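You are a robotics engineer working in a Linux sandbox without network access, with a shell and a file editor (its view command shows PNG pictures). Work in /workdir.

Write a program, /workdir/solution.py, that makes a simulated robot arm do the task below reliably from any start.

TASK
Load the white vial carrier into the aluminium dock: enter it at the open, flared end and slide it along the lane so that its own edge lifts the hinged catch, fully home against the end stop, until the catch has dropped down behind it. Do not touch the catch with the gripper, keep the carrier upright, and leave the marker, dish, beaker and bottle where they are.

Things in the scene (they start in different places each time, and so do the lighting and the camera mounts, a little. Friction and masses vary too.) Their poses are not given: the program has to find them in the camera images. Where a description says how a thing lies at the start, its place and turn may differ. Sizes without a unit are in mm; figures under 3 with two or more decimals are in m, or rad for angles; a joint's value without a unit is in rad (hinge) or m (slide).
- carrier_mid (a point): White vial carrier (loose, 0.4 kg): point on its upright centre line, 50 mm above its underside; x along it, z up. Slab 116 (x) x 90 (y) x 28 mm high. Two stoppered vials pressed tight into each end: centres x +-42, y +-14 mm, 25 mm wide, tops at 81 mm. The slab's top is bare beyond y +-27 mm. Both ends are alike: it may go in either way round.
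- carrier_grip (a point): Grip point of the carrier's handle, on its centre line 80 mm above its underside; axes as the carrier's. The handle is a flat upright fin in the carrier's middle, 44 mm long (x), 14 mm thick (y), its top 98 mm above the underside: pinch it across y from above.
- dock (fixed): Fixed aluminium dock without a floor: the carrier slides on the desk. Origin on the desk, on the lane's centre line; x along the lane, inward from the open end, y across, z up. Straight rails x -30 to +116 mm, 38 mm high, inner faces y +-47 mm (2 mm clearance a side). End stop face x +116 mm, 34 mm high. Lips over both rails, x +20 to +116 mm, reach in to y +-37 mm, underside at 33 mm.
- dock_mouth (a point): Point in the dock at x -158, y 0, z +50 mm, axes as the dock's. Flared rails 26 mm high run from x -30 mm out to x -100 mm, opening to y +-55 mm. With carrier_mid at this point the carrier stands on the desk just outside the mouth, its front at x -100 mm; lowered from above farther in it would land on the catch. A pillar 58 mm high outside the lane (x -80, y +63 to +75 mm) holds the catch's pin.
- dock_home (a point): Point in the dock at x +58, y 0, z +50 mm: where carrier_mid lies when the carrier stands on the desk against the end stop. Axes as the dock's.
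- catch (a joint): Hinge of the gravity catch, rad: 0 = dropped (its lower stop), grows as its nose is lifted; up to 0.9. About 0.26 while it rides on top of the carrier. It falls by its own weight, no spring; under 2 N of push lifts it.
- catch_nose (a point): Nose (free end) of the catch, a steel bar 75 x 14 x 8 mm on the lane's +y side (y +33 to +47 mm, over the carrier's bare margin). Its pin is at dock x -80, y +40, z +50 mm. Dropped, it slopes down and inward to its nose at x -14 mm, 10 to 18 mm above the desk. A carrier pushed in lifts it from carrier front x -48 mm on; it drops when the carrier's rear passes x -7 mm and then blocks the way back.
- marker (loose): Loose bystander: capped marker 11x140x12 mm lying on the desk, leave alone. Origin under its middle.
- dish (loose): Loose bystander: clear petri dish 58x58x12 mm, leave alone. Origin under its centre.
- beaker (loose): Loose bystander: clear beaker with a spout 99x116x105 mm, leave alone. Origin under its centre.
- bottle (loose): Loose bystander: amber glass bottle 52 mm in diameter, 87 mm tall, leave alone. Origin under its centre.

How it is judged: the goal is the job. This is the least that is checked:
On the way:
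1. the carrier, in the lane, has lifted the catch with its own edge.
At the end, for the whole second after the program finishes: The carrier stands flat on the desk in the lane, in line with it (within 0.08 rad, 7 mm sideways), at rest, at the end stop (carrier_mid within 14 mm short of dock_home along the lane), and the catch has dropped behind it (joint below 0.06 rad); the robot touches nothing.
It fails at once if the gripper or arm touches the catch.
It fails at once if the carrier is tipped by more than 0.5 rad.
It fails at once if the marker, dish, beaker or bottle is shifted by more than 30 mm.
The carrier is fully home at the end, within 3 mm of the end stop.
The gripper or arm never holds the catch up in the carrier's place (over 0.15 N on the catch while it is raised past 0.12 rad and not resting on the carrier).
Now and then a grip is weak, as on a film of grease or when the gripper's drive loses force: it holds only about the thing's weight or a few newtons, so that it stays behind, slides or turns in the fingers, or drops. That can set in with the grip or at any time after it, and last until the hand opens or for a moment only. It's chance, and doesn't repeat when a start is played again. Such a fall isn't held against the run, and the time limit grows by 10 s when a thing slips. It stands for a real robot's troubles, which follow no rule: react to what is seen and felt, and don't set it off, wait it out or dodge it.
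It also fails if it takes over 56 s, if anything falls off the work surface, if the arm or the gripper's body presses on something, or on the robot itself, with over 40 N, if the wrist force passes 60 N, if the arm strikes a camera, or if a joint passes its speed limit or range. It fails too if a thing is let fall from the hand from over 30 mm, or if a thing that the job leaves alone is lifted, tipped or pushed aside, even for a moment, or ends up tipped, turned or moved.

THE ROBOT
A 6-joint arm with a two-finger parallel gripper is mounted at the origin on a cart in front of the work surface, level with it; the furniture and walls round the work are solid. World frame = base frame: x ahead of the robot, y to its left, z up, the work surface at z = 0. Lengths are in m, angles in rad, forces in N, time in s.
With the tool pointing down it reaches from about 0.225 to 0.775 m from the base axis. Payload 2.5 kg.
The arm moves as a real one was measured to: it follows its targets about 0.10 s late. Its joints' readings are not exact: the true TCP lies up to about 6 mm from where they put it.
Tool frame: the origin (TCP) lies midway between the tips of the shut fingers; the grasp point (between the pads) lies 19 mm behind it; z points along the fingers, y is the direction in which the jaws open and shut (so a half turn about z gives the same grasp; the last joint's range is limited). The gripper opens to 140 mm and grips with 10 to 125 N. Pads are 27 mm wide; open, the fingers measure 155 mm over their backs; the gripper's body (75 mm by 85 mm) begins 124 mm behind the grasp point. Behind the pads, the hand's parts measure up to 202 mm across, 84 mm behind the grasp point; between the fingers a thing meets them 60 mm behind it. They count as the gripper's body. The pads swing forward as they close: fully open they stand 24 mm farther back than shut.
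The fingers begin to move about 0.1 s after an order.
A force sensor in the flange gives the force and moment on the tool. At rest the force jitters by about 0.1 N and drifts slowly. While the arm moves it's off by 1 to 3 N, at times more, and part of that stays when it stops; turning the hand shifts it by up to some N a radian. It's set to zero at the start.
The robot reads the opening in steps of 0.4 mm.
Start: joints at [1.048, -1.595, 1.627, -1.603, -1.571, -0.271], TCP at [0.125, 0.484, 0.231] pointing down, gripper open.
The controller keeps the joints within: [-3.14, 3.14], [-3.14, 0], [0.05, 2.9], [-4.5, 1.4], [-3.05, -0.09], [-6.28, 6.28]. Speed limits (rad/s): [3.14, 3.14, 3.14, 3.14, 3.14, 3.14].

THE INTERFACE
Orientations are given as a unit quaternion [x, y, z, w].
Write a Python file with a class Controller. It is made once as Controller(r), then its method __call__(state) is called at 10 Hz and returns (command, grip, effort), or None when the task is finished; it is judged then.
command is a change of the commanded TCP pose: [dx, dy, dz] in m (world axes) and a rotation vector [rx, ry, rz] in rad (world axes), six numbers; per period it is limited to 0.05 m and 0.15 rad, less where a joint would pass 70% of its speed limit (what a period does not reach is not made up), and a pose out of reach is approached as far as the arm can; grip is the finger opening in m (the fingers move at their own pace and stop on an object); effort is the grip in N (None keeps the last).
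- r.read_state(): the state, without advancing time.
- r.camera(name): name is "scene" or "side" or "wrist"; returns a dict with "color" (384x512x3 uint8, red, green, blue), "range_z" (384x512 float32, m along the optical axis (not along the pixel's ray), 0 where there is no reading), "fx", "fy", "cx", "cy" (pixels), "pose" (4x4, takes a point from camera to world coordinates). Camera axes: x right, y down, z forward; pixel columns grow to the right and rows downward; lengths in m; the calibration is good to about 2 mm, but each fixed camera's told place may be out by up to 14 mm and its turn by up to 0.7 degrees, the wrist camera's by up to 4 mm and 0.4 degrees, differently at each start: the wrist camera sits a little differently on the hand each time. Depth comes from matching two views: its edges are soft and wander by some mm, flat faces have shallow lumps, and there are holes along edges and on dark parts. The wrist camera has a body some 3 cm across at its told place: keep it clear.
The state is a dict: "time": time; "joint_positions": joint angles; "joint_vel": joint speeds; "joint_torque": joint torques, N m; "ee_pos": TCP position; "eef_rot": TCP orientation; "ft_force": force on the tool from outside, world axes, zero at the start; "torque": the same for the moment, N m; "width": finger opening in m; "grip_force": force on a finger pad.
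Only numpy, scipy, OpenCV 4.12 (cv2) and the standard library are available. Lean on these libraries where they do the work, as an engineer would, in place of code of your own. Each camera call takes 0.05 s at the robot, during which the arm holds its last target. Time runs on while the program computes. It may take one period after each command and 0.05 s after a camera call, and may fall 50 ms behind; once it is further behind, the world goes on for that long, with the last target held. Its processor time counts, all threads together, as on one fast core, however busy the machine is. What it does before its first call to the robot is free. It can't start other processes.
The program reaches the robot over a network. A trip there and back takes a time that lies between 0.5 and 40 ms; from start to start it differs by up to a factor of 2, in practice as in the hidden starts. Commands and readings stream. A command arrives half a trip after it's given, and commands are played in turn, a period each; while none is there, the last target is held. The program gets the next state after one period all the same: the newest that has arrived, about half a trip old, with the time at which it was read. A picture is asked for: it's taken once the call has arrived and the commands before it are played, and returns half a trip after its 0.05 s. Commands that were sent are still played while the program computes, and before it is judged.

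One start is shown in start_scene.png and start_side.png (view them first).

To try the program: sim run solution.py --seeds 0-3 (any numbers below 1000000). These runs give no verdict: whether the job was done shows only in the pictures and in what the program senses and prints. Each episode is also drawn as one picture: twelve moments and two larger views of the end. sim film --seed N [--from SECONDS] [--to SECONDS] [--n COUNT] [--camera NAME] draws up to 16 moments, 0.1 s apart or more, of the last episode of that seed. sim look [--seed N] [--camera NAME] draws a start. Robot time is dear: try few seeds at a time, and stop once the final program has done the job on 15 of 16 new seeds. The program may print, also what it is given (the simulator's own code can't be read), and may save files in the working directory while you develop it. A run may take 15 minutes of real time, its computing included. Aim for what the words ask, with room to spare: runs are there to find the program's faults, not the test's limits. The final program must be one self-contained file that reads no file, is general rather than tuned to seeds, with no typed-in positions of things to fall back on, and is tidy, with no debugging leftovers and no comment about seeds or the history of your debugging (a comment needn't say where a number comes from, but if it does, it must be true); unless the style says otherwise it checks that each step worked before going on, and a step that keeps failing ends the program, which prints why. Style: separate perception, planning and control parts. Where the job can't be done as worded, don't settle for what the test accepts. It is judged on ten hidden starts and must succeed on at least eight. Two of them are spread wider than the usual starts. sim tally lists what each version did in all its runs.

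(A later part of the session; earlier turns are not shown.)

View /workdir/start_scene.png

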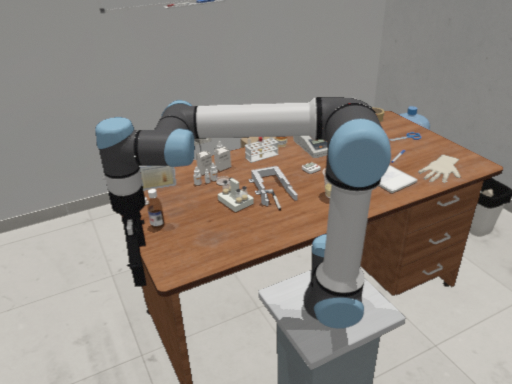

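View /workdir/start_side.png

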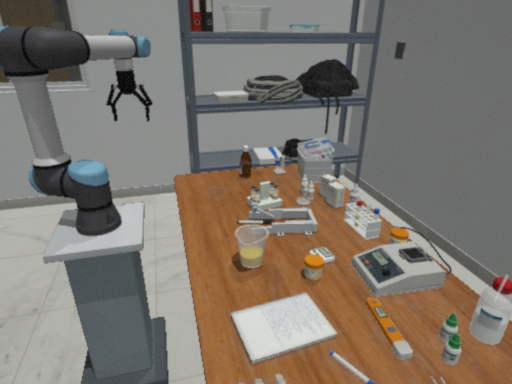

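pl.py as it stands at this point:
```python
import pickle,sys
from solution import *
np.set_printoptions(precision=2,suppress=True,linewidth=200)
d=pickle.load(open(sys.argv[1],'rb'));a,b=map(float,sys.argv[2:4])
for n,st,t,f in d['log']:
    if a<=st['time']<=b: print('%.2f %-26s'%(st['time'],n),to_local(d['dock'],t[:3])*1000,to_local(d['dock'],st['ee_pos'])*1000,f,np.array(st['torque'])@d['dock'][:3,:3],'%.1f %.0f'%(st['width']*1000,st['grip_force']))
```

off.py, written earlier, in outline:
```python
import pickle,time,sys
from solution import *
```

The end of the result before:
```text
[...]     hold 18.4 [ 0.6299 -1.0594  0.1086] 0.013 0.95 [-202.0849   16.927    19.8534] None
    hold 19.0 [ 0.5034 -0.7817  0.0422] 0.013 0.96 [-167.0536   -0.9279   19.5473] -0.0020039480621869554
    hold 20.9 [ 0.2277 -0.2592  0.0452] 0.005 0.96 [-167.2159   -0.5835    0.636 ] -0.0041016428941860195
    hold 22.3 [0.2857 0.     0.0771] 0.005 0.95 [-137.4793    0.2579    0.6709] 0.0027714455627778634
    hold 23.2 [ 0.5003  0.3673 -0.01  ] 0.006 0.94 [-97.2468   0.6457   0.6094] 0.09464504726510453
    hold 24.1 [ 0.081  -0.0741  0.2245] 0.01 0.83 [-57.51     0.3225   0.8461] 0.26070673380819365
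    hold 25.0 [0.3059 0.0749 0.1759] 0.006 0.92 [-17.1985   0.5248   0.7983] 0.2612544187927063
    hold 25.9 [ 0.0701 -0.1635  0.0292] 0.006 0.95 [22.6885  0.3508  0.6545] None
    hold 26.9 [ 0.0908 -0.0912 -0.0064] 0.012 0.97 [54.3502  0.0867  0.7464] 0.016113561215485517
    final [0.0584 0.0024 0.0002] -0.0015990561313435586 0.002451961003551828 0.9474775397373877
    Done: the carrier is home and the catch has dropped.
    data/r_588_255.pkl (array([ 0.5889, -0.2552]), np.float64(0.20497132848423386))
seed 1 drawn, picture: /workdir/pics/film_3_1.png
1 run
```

View /workdir/pics/film_3_1.png

```bash
cd /workdir; python3 pl.py data/r_588_255.pkl 11 14.5;  python3 pl.py data/r_588_255.pkl 19 30
cat > pv.py <<'E'
from off import *
d=pickle.load(open(sys.argv[1],'rb'));ims=[]
P=d['pics']
for i in map(int,sys.argv[2:]):
    i%=len(P);t,c,_,D,_=P[i];C=P[i+1][2] if i+1<len(P) else d['carrier']
    v=View(c,d['cit']);im=overlay(c,v,[(DOCK,d['dock'])]+([(CARRIER,C)] if C is not None else []),2);cv2.putText(im,'%d %.1f'%(i,t),(10,30),0,1,(0,255,0),2);ims.append(im)
H=HeightMap();H.top=d['top']
h=cv2.applyColorMap(np.uint8(np.clip(H.filled()/.08*255,0,255)),cv2.COLORMAP_TURBO);h[np.isinf(H.top)]//=3
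if d['route'] is not None: h[tuple(np.rint((d['route'][:,:2]-H.ORIGIN)/H.CELL).astype(int).T)]=255
ims.append(cv2.resize(h[::-1,::-1][:,55:335],(1024,768),interpolation=0))
if len(ims)%2: ims.append(0*ims[0])
cv2.imwrite('m.png',np.vstack([np.hstack(ims[i:i+2]) for i in range(0,len(ims),2)]))
E
python3 pv.py data/r_588_255.pkl -6 -2 -1
```

View /workdir/m.png

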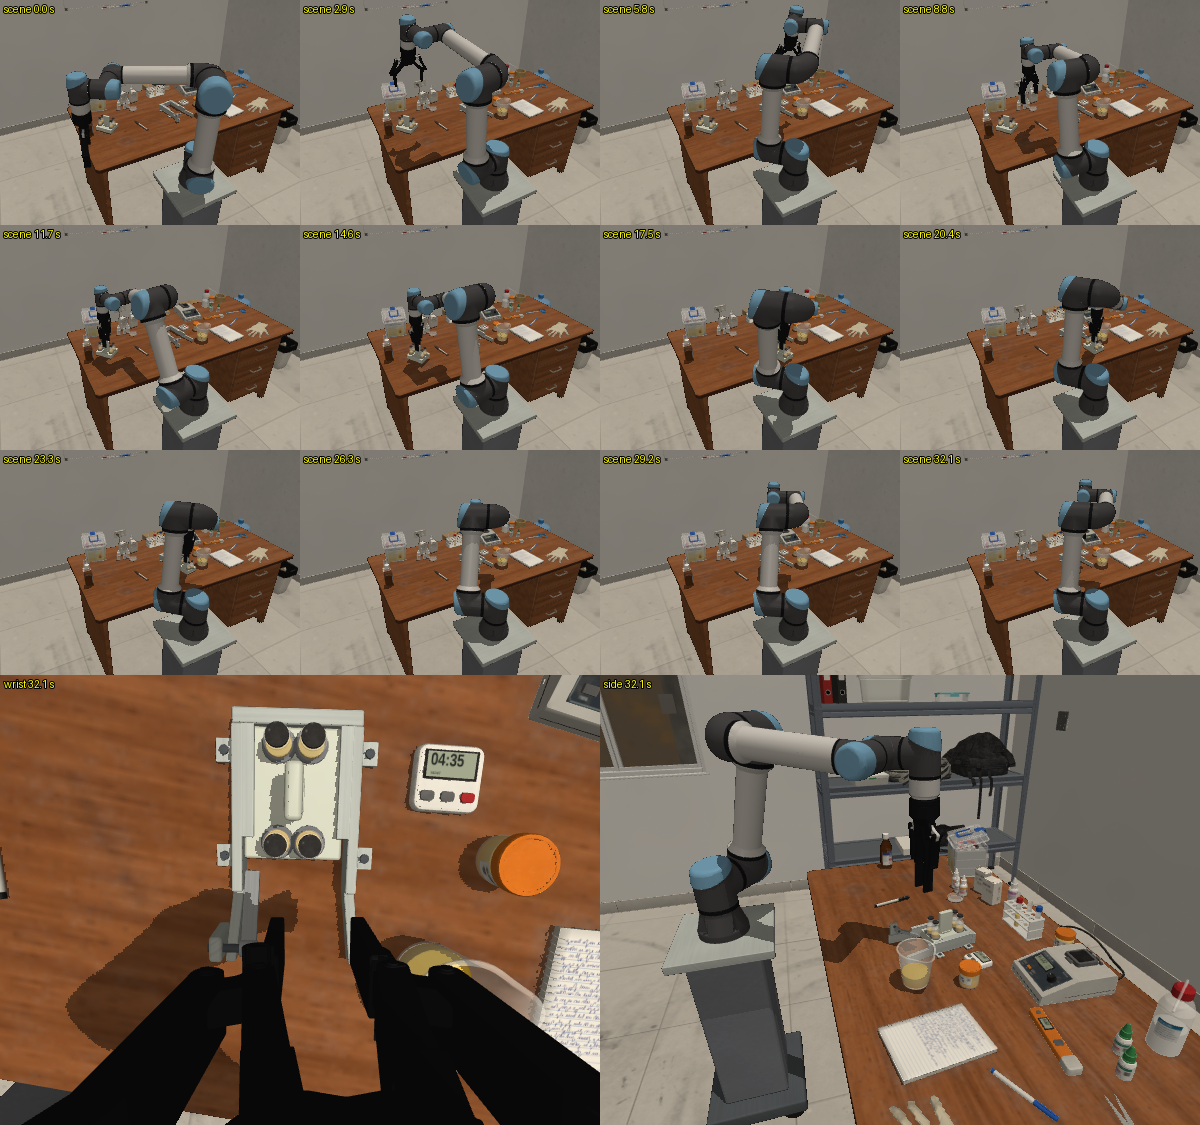

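```text
11.05 load/grasp/move            [144.91 482.24  96.48] [144.95 482.25 118.62] [-3.4   1.68  1.15] [0.02 0.02 0.01] 35.9 0
11.15 load/grasp/move            [144.91 482.24  86.88] [144.95 482.24 109.01] [-2.87  0.94  0.18] [ 0.01  0.01 -0.01] 35.9 0
11.25 load/grasp/move            [144.91 482.24  77.27] [144.95 482.24  99.42] [-2.57  1.21  0.74] [ 0.03  0.01 -0.01] 35.9 0
11.35 load/grasp/move            [144.91 482.24  67.67] [144.95 482.25  89.81] [-2.2   1.55  0.27] [0.02 0.02 0.01] 35.9 0
11.45 load/grasp/move            [144.91 482.24  59.67] [144.96 482.24  80.22] [-3.1   0.85  0.31] [0.01 0.   0.01] 35.9 0
11.55 load/grasp/move            [144.91 482.24  54.87] [144.93 482.24  70.67] [-3.17  1.21  0.86] [0.02 0.01 0.01] 35.9 0
11.65 load/grasp/move            [144.91 482.24  53.27] [144.86 482.24  62.26] [-3.42  0.88 -0.04] [ 0.01  0.01 -0.  ] 35.9 0
11.75 load/grasp/move/settle/hold [144.91 482.24  53.27] [144.81 482.24  56.5 ] [-2.8   1.26 -0.11] [0.02 0.01 0.01] 35.9 0
11.85 load/grasp/move/settle/hold [144.91 482.24  53.27] [144.8  482.24  53.84] [-3.43  1.13  0.6 ] [ 0.02  0.01 -0.01] 35.9 0
11.95 load/grasp/close/hold      [144.91 482.24  53.27] [144.85 482.23  53.25] [-3.26  1.06  0.5 ] [ 0.01 -0.    0.  ] 35.9 0
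12.05 load/grasp/close/hold      [144.91 482.24  53.27] [144.89 482.24  53.25] [-3.24  1.04  0.52] [ 0.01  0.01 -0.01] 35.9 0
12.15 load/grasp/close/hold      [144.91 482.24  53.27] [144.9  482.23  53.25] [-3.15  1.12  0.32] [ 0.01  0.   -0.01] 24.2 0
12.25 load/grasp/close/hold      [144.91 482.24  53.27] [144.99 482.25  53.43] [-3.34  1.42  2.15] [0.2  0.26 0.03] 12.5 59
12.35 load/carry/move            [144.91 482.24  54.38] [144.97 482.28  53.44] [-3.45  1.06  2.4 ] [0.16 0.19 0.03] 12.5 59
12.70 load/carry/move            [144.91 482.24  57.72] [144.97 482.27  53.48] [-2.96  1.44  1.4 ] [0.28 0.08 0.01] 12.5 59
12.80 load/carry/move            [144.91 482.24  63.27] [144.64 482.3   53.88] [-3.22  1.13 -4.33] [-0.04  0.05  0.01] 12.5 59
12.90 load/carry/move            [144.91 482.24  68.83] [144.49 482.24  56.3 ] [-2.09  0.93 -4.88] [ 0.04  0.   -0.01] 12.5 59
13.00 load/carry/move            [144.91 482.24  72.16] [144.52 482.27  61.07] [-3.5   0.65 -4.17] [0.02 0.02 0.  ] 12.5 59
13.10 load/carry/move            [144.91 482.24  73.27] [144.62 482.25  66.53] [-2.94  1.77 -4.16] [0.02 0.03 0.01] 12.5 59
13.20 load/carry/move/settle/hold [144.91 482.24  73.27] [144.67 482.25  70.52] [-3.29  1.47 -3.69] [0.03 0.03 0.01] 12.5 59
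13.30 load/carry/move/settle/hold [144.91 482.24  73.27] [144.67 482.25  72.39] [-2.58  1.56 -4.06] [ 0.02  0.03 -0.  ] 12.5 59
13.40 load/carry                 [144.25 482.33  73.27] [144.65 482.23  72.77] [-2.86  1.13 -4.33] [ 0.03  0.01 -0.  ] 12.5 59
13.60 load/carry                 [136.67 482.96  73.27] [144.56 482.25  72.77] [-2.7   1.01 -4.36] [0.01 0.   0.  ] 12.5 59
13.70 load/carry                 [122.13 483.54  73.27] [143.74 482.33  72.69] [-1.91  0.42 -5.2 ] [-0.01 -0.24  0.01] 12.5 59
13.80 load/carry                 [104.5  483.87  73.27] [138.13 482.71  72.7 ] [-1.48 -0.59 -4.5 ] [ 0.03 -0.31 -0.  ] 12.5 59
13.90 load/carry                 [ 86.87 483.01  73.27] [125.89 483.3   72.68] [-1.75  0.41 -4.23] [ 0.02 -0.15  0.02] 12.5 59
14.09 load/carry                 [ 69.71 478.9   73.27] [104.18 483.89  73.  ] [-0.15  0.25 -3.88] [ 0.08 -0.52  0.01] 12.5 59
14.19 load/carry                 [ 53.58 471.62  73.27] [ 91.48 483.04  72.85] [-1.6   0.37 -2.74] [ 0.16 -0.08  0.01] 12.5 59
14.29 load/carry                 [ 38.25 462.71  73.27] [ 74.68 479.89  72.86] [-2.65  2.46 -3.44] [0.18 0.06 0.  ] 12.5 59
14.39 load/carry                 [ 23.27 453.2   73.27] [ 58.32 473.63  72.96] [-3.32  1.66 -3.5 ] [0.11 0.07 0.  ] 12.5 59
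19.04 load/set_down/move         [-164.95   -1.06   72.35] [-165.11   -0.77   72.9 ] [-6.27  0.37 -4.15] [ 0.03  0.01 -0.03] 12.5 59
19.23 load/set_down/move         [-164.95   -1.06   69.57] [-165.1    -0.8    72.87] [-6.19  0.29 -4.05] [ 0.05  0.01 -0.03] 12.5 59
19.33 load/set_down/move         [-164.95   -1.06   64.94] [-165.07   -0.83   72.18] [-6.2   0.48 -3.54] [ 0.03  0.01 -0.01] 12.5 59
19.43 load/set_down/move         [-164.95   -1.06   60.31] [-165.07   -0.86   69.96] [-6.01  0.73 -3.45] [ 0.04  0.01 -0.03] 12.5 59
19.53 load/set_down/move         [-164.95   -1.06   57.53] [-165.09   -0.81   65.94] [-5.88  0.36 -4.  ] [ 0.05  0.02 -0.02] 12.5 59
19.63 load/set_down/move         [-164.95   -1.06   56.61] [-165.1    -0.78   61.47] [-6.12  0.8  -4.08] [ 0.04  0.   -0.02] 12.5 59
19.73 load/set_down/move/settle/hold [-164.95   -1.06   56.61] [-165.14   -0.73   58.15] [-6.17  0.65 -4.23] [ 0.05  0.01 -0.02] 12.5 59
19.83 load/set_down/move/settle/hold [-164.95   -1.06   56.61] [-165.14   -0.71   56.6 ] [-5.79  0.57 -4.22] [ 0.04  0.01 -0.02] 12.5 59
19.93 load/set_down              [-164.95   -1.06   56.21] [-165.13   -0.75   56.26] [-5.96  0.58 -3.78] [ 0.03  0.01 -0.02] 12.5 59
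20.03 load/set_down              [-164.95   -1.06   55.81] [-165.1    -0.78   56.23] [-5.97  0.59 -3.7 ] [ 0.04  0.01 -0.02] 12.5 59
20.13 load/set_down              [-164.95   -1.06   55.41] [-165.1    -0.79   55.97] [-6.05  0.69 -3.74] [ 0.05  0.01 -0.01] 12.5 59
20.23 load/set_down              [-164.95   -1.06   55.01] [-165.12   -0.78   55.58] [-5.83  0.97 -3.96] [ 0.04  0.02 -0.01] 12.5 59
20.33 load/set_down              [-164.95   -1.06   54.61] [-165.1    -0.78   55.18] [-5.92  0.78 -4.1 ] [ 0.05  0.02 -0.01] 12.5 59
20.43 load/set_down              [-164.95   -1.06   54.21] [-165.1    -0.77   54.78] [-5.76  0.91 -4.21] [ 0.03  0.   -0.01] 12.5 59
20.53 load/set_down              [-164.95   -1.06   53.81] [-165.11   -0.77   54.37] [-5.78  0.67 -3.79] [ 0.03  0.   -0.02] 12.5 59
20.63 load/set_down              [-164.95   -1.06   54.21] [-165.09   -0.9    54.09] [-6.67  0.36 -0.62] [0.1  0.2  0.01] 12.5 59
20.73 load/set_down/hold         [-164.95   -1.06   54.21] [-165.06   -1.04   53.93] [-7.55  0.43  2.36] [0.24 0.35 0.04] 12.5 59
20.83 load/set_down/hold         [-164.95   -1.06   54.21] [-165.03   -0.98   54.02] [-6.63  0.37 -0.43] [0.2  0.09 0.01] 12.5 59
20.93 load/slide/move            [-164.95   -0.96   54.21] [-165.03   -0.93   54.05] [-6.33  0.4  -1.08] [ 0.11  0.04 -0.  ] 12.5 59
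21.12 load/slide/move            [-164.95   -0.77   54.21] [-165.04   -0.93   54.06] [-6.41  0.45 -1.01] [ 0.12  0.04 -0.01] 12.5 59
21.23 load/slide/move            [-164.95   -0.57   54.21] [-165.04   -0.88   54.06] [-6.48  0.17 -1.16] [ 0.03  0.07 -0.02] 12.5 59
21.32 load/slide/move            [-164.95   -0.48   54.21] [-165.04   -0.78   54.09] [-6.35 -0.05 -1.04] [-0.11  0.06 -0.03] 12.5 59
21.43 load/slide/move/settle/hold [-164.95   -0.48   54.21] [-165.01   -0.61   54.1 ] [-6.01 -0.06 -1.17] [-0.13 -0.05 -0.05] 12.5 59
21.52 load/slide                 [-163.45   -0.48   54.21] [-165.     -0.47   54.09] [-6.01  0.05 -1.27] [-0.11 -0.09 -0.05] 12.5 59
21.62 load/slide                 [-160.45   -0.48   54.21] [-164.96   -0.44   54.08] [-7.12 -0.11 -0.55] [-0.08  0.2  -0.03] 12.5 59
21.73 load/slide                 [-155.95   -0.48   54.21] [-163.92   -0.41   54.09] [-7.57  0.3  -0.14] [0.14 0.28 0.02] 12.5 59
21.82 load/slide                 [-150.95   -0.48   54.21] [-161.38   -0.38   54.08] [-7.31  0.94 -0.25] [0.13 0.27 0.02] 12.5 59
21.93 load/slide                 [-145.95   -0.48   54.21] [-157.4    -0.39   54.08] [-7.72  0.48 -1.67] [0.12 0.22 0.  ] 12.5 59
22.02 load/slide                 [-140.95   -0.48   54.21] [-152.6    -0.38   54.07] [-7.12  0.74 -1.47] [0.14 0.19 0.  ] 12.5 59
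22.12 load/slide                 [-135.95   -0.48   54.21] [-147.62   -0.38   54.06] [-6.92  0.82 -1.9 ] [0.13 0.19 0.  ] 12.5 59
22.23 load/slide                 [-130.95   -0.48   54.21] [-142.61   -0.37   54.05] [-6.52  0.48 -1.34] [0.14 0.18 0.02] 12.5 59
22.32 load/slide                 [-125.95   -0.48   54.21] [-137.63   -0.37   54.04] [-6.89  0.89 -1.85] [ 0.13  0.18 -0.  ] 12.5 59
22.52 load/slide                 [-120.95   -0.48   54.21] [-131.07   -0.34   54.02] [-8.2   0.51 -0.53] [0.16 0.37 0.01] 12.5 59
22.62 load/slide                 [-115.95   -0.48   54.21] [-127.47   -0.37   54.03] [-6.99  0.75 -1.63] [0.11 0.2  0.01] 12.5 59
22.72 load/slide                 [-110.95   -0.48   54.21] [-122.62   -0.36   54.02] [-7.13  0.4  -1.89] [0.12 0.16 0.  ] 12.5 59
22.82 load/slide                 [-105.95   -0.48   54.21] [-117.63   -0.34   54.  ] [-6.87  0.56 -1.67] [0.12 0.15 0.01] 12.5 59
22.92 load/slide                 [-100.95   -0.48   54.21] [-112.63   -0.33   54.  ] [-6.53  0.95 -1.86] [0.12 0.16 0.02] 12.5 59
23.02 load/slide                 [-95.95  -0.48  54.21] [-107.65   -0.34   54.  ] [-6.69  1.29 -1.93] [0.12 0.14 0.02] 12.5 59
23.12 load/slide                 [-90.95  -0.48  54.21] [-102.7    -0.37   54.  ] [-7.82  0.76 -2.05] [0.12 0.39 0.01] 12.5 59
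23.22 load/slide                 [-85.95  -0.48  54.21] [-97.71  -0.37  53.99] [-6.57  0.26 -1.68] [0.11 0.34 0.02] 12.5 59
23.42 load/slide                 [-80.95  -0.48  54.21] [-91.1   -0.34  53.97] [-8.32  0.9  -0.86] [0.16 0.54 0.02] 12.5 59
23.52 load/slide                 [-75.95  -0.48  54.21] [-87.53  -0.36  54.  ] [-7.09  0.61 -2.38] [0.11 0.33 0.01] 12.5 59
23.62 load/slide                 [-70.95  -0.48  54.21] [-82.69  -0.35  53.98] [-7.25  0.52 -1.82] [0.11 0.29 0.01] 12.5 59
23.72 load/slide                 [-65.95  -0.48  54.21] [-77.69  -0.35  53.97] [-7.72  0.47 -2.16] [0.13 0.27 0.  ] 12.5 59
23.82 load/slide                 [-60.95  -0.48  54.21] [-72.7   -0.34  53.96] [-7.11  0.09 -1.82] [0.12 0.25 0.02] 12.5 59
23.92 load/slide                 [-55.95  -0.48  54.21] [-67.7   -0.33  53.95] [-7.42  0.49 -2.2 ] [0.11 0.24 0.  ] 12.5 59
24.02 load/slide                 [-50.95  -0.48  54.21] [-62.68  -0.34  53.95] [-6.96  1.28 -2.63] [ 0.1   0.19 -0.01] 12.5 59
24.12 load/slide                 [-45.95  -0.48  54.21] [-57.68  -0.33  53.93] [-6.88  0.86 -2.28] [ 0.11  0.19 -0.  ] 12.5 59
24.31 load/slide                 [-40.95  -0.48  54.21] [-51.13  -0.3   53.9 ] [-7.83  0.63 -1.53] [0.13 0.4  0.  ] 12.5 59
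24.41 load/slide                 [-35.95  -0.48  54.21] [-47.53  -0.33  53.93] [-6.99  1.   -3.02] [0.11 0.21 0.01] 12.5 59
24.51 load/slide                 [-30.95  -0.48  54.21] [-42.67  -0.33  53.94] [-6.27  0.74 -2.87] [0.11 0.19 0.  ] 12.5 59
24.61 load/slide                 [-25.95  -0.48  54.21] [-37.69  -0.33  53.91] [-6.63  0.89 -2.49] [0.11 0.17 0.  ] 12.5 59
24.71 load/slide                 [-20.95  -0.48  54.21] [-32.69  -0.32  53.91] [-6.87  1.39 -2.7 ] [0.09 0.17 0.01] 12.5 59
24.81 load/slide                 [-15.95  -0.48  54.21] [-27.69  -0.32  53.89] [-6.35  0.86 -2.7 ] [0.09 0.17 0.02] 12.5 59
24.91 load/slide                 [-10.95  -0.48  54.21] [-22.7   -0.32  53.89] [-6.75  0.74 -3.08] [ 0.09  0.17 -0.  ] 12.5 59
25.01 load/slide                 [-5.95 -0.48 54.21] [-17.7   -0.31  53.88] [-6.31  0.35 -2.75] [0.08 0.15 0.  ] 12.5 59
25.20 load/slide                 [-0.95 -0.48 54.21] [-11.14  -0.28  53.85] [-7.66  0.88 -1.78] [ 0.12  0.33 -0.  ] 12.5 59
25.30 load/slide                 [ 4.05 -0.48 54.21] [-7.54 -0.33 53.89] [-6.7   0.9  -2.83] [ 0.08  0.17 -0.  ] 12.5 59
25.40 load/slide                 [ 9.05 -0.48 54.21] [-2.68 -0.32 53.89] [-7.02  0.73 -2.65] [ 0.08  0.15 -0.01] 12.5 59
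25.50 load/slide                 [14.05 -0.48 54.21] [ 2.31 -0.31 53.86] [-6.9   0.68 -3.51] [0.08 0.14 0.  ] 12.5 59
25.60 load/slide                 [19.05 -0.48 54.21] [ 7.3  -0.3  53.86] [-6.8   0.82 -2.85] [ 0.07  0.14 -0.  ] 12.5 59
25.70 load/slide                 [24.05 -0.48 54.21] [12.3  -0.31 53.85] [-6.07  0.57 -3.24] [0.08 0.13 0.01] 12.5 59
25.80 load/slide                 [29.05 -0.48 54.21] [17.3  -0.31 53.84] [-7.08  0.98 -3.21] [0.08 0.14 0.  ] 12.5 59
25.90 load/slide                 [34.05 -0.48 54.21] [22.29 -0.31 53.82] [-6.56  1.23 -3.26] [ 0.09  0.14 -0.  ] 12.5 59
26.09 load/slide                 [39.05 -0.48 54.21] [28.85 -0.28 53.81] [-7.36  0.42 -2.5 ] [ 0.11  0.33 -0.01] 12.5 59
26.19 load/slide                 [44.05 -0.48 54.21] [32.45 -0.33 53.84] [-6.81  0.91 -3.6 ] [0.07 0.14 0.01] 12.5 59
26.29 load/slide                 [49.05 -0.48 54.21] [37.29 -0.35 53.82] [-6.59  0.29 -3.44] [-0.05  0.15 -0.04] 12.5 59
26.39 load/slide                 [52.93 -0.48 54.21] [42.26 -0.43 53.84] [-7.3  -0.06 -3.48] [-0.21  0.18 -0.04] 12.5 59
26.49 load/slide                 [55.27 -0.48 54.21] [47.19 -0.5  53.86] [-6.93 -0.13 -3.74] [-0.33  0.18 -0.05] 12.5 59
26.59 load/slide                 [56.26 -0.48 54.21] [51.36 -0.56 53.88] [-6.94  0.02 -3.25] [-0.44  0.18 -0.07] 12.5 59
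26.69 load/slide/settle/hold     [56.26 -0.48 54.21] [54.15 -0.61 53.9 ] [-7.2  -0.82 -2.33] [-0.52  0.2  -0.08] 12.5 59
26.79 load/slide/settle/hold     [56.26 -0.48 54.21] [55.58 -0.63 53.89] [-6.98 -0.9  -2.52] [-0.57  0.23 -0.09] 12.5 59
26.89 load/seat                  [56.76 -0.48 54.21] [55.94 -0.66 53.9 ] [-7.35 -1.1  -2.48] [-0.59  0.28 -0.09] 12.5 59
27.08 load/seat                  [57.26 -0.48 54.21] [55.99 -0.65 53.92] [-7.23 -1.2  -2.76] [-0.57  0.3  -0.08] 12.5 59
27.18 load/seat                  [57.76 -0.48 54.21] [56.32 -0.67 53.93] [-7.4  -1.2  -2.86] [-0.59  0.27 -0.09] 12.5 59
27.28 load/seat                  [58.26 -0.48 54.21] [56.8  -0.66 53.9 ] [-7.39 -1.23 -2.98] [-0.6   0.29 -0.09] 12.5 59
27.38 load/seat                  [58.76 -0.48 54.21] [57.3  -0.68 53.92] [-7.1  -0.92 -2.84] [-0.6  0.3 -0.1] 12.5 59
27.48 load/seat                  [59.26 -0.48 54.21] [57.8  -0.68 53.92] [-7.24 -1.2  -2.94] [-0.63  0.3  -0.1 ] 12.5 59
27.58 load/seat                  [59.76 -0.48 54.21] [58.29 -0.7  53.91] [-8.44 -0.86 -1.81] [-0.55  0.63 -0.14] 12.5 59
27.68 load/seat                  [60.26 -0.48 54.21] [58.53 -0.71 53.97] [-11.24  -0.27   0.39] [-0.23  1.56 -0.19] 12.5 59
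27.78 load/seat                  [60.76 -0.48 54.21] [58.76 -0.72 54.  ] [-13.97   0.66   2.3 ] [ 0.03  2.54 -0.24] 12.5 59
27.88 load/seat                  [60.26 -0.48 54.21] [58.96 -0.77 54.04] [-16.58   1.15   4.34] [ 0.26  3.56 -0.29] 12.5 60
27.98 load/seat/hold             [60.26 -0.48 54.21] [59.11 -0.82 54.08] [-19.26   1.68   5.9 ] [ 0.5   4.41 -0.33] 12.5 60
28.08 release/open_to/hold       [60.26 -0.48 54.21] [58.98 -0.91 54.09] [-17.08   0.84   4.03] [ 0.17  3.73 -0.29] 12.5 60
28.18 release/open_to/hold       [60.26 -0.48 54.21] [58.96 -0.91 54.07] [-16.58   0.36   3.68] [ 0.07  3.59 -0.28] 12.5 60
28.28 release/open_to/hold       [60.26 -0.48 54.21] [59.9  -0.63 54.11] [-6.08  0.79  0.29] [ 0.07  0.01 -0.03] 24.2 0
28.38 release/move               [60.26 -0.48 57.41] [60.24 -0.52 54.22] [-6.14  0.41  0.02] [ 0.03  0.02 -0.03] 35.9 0
28.48 release/move               [60.26 -0.48 67.03] [60.2  -0.44 54.32] [-6.15  0.63 -0.3 ] [ 0.04  0.04 -0.03] 35.9 0
28.58 release/move               [60.26 -0.48 83.07] [60.14 -0.37 56.69] [-5.8   0.39 -1.23] [ 0.04  0.03 -0.02] 35.9 0
28.68 release/move               [ 60.26  -0.48 102.3 ] [60.11 -0.34 64.35] [-5.82  1.26 -1.73] [ 0.04  0.02 -0.02] 35.9 0
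28.78 release/move               [ 60.26  -0.48 121.54] [60.18 -0.41 78.28] [-4.78  0.97  0.03] [ 0.02  0.02 -0.04] 35.9 0
28.88 release/move               [ 60.26  -0.48 140.78] [60.3  -0.51 96.38] [-5.35  0.01  0.64] [ 0.03  0.04 -0.02] 35.9 0
28.98 release/move               [ 60.26  -0.48 160.02] [ 60.38  -0.57 115.62] [-6.08  1.04 -0.22] [ 0.03  0.01 -0.02] 35.9 0
29.08 release/move               [ 60.26  -0.48 176.06] [ 60.4   -0.6  134.88] [-5.82  0.13 -0.73] [ 0.03  0.03 -0.02] 35.9 0
29.18 release/move               [ 60.26  -0.48 185.68] [ 60.42  -0.61 154.  ] [-6.7   1.33  0.51] [ 0.03  0.02 -0.02] 35.9 0
29.28 release/move               [ 60.26  -0.48 188.88] [ 60.45  -0.65 170.86] [-6.32  0.89  0.41] [ 0.02  0.02 -0.02] 35.9 0
29.38 release/move/settle/hold   [ 60.26  -0.48 188.88] [ 60.46  -0.65 182.43] [-6.    1.23  0.8 ] [ 0.02  0.02 -0.01] 35.9 0
29.48 release/move/settle/hold   [ 60.26  -0.48 188.88] [ 60.4   -0.6  187.72] [-5.86  1.07  0.45] [ 0.03  0.01 -0.01] 35.9 0
29.58 release/move/settle/hold   [ 60.26  -0.48 188.88] [ 60.33  -0.53 188.86] [-5.65  0.66 -0.13] [ 0.03  0.03 -0.01] 35.9 0
29.68 locate_carrier/look_down_at/move [ 55.44  -1.27 188.88] [ 60.29  -0.51 188.9 ] [-5.43  0.86 -0.36] [0.03 0.02 0.  ] 35.9 0
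29.78 locate_carrier/look_down_at/move [ 40.95  -3.66 188.88] [ 60.04  -0.52 188.88] [-5.07  1.12 -0.23] [ 0.05 -0.09 -0.01] 35.9 0
29.88 locate_carrier/look_down_at/move [ 16.8   -7.64 188.88] [ 56.3   -1.1  188.78] [-3.63  1.3  -0.22] [ 0.07 -0.21 -0.02] 35.9 0
29.98 locate_carrier/look_down_at/move [ -7.34 -11.62 188.88] [ 44.61  -3.07 188.73] [-2.92  1.42 -0.37] [ 0.09 -0.25 -0.01] 35.9 0
```

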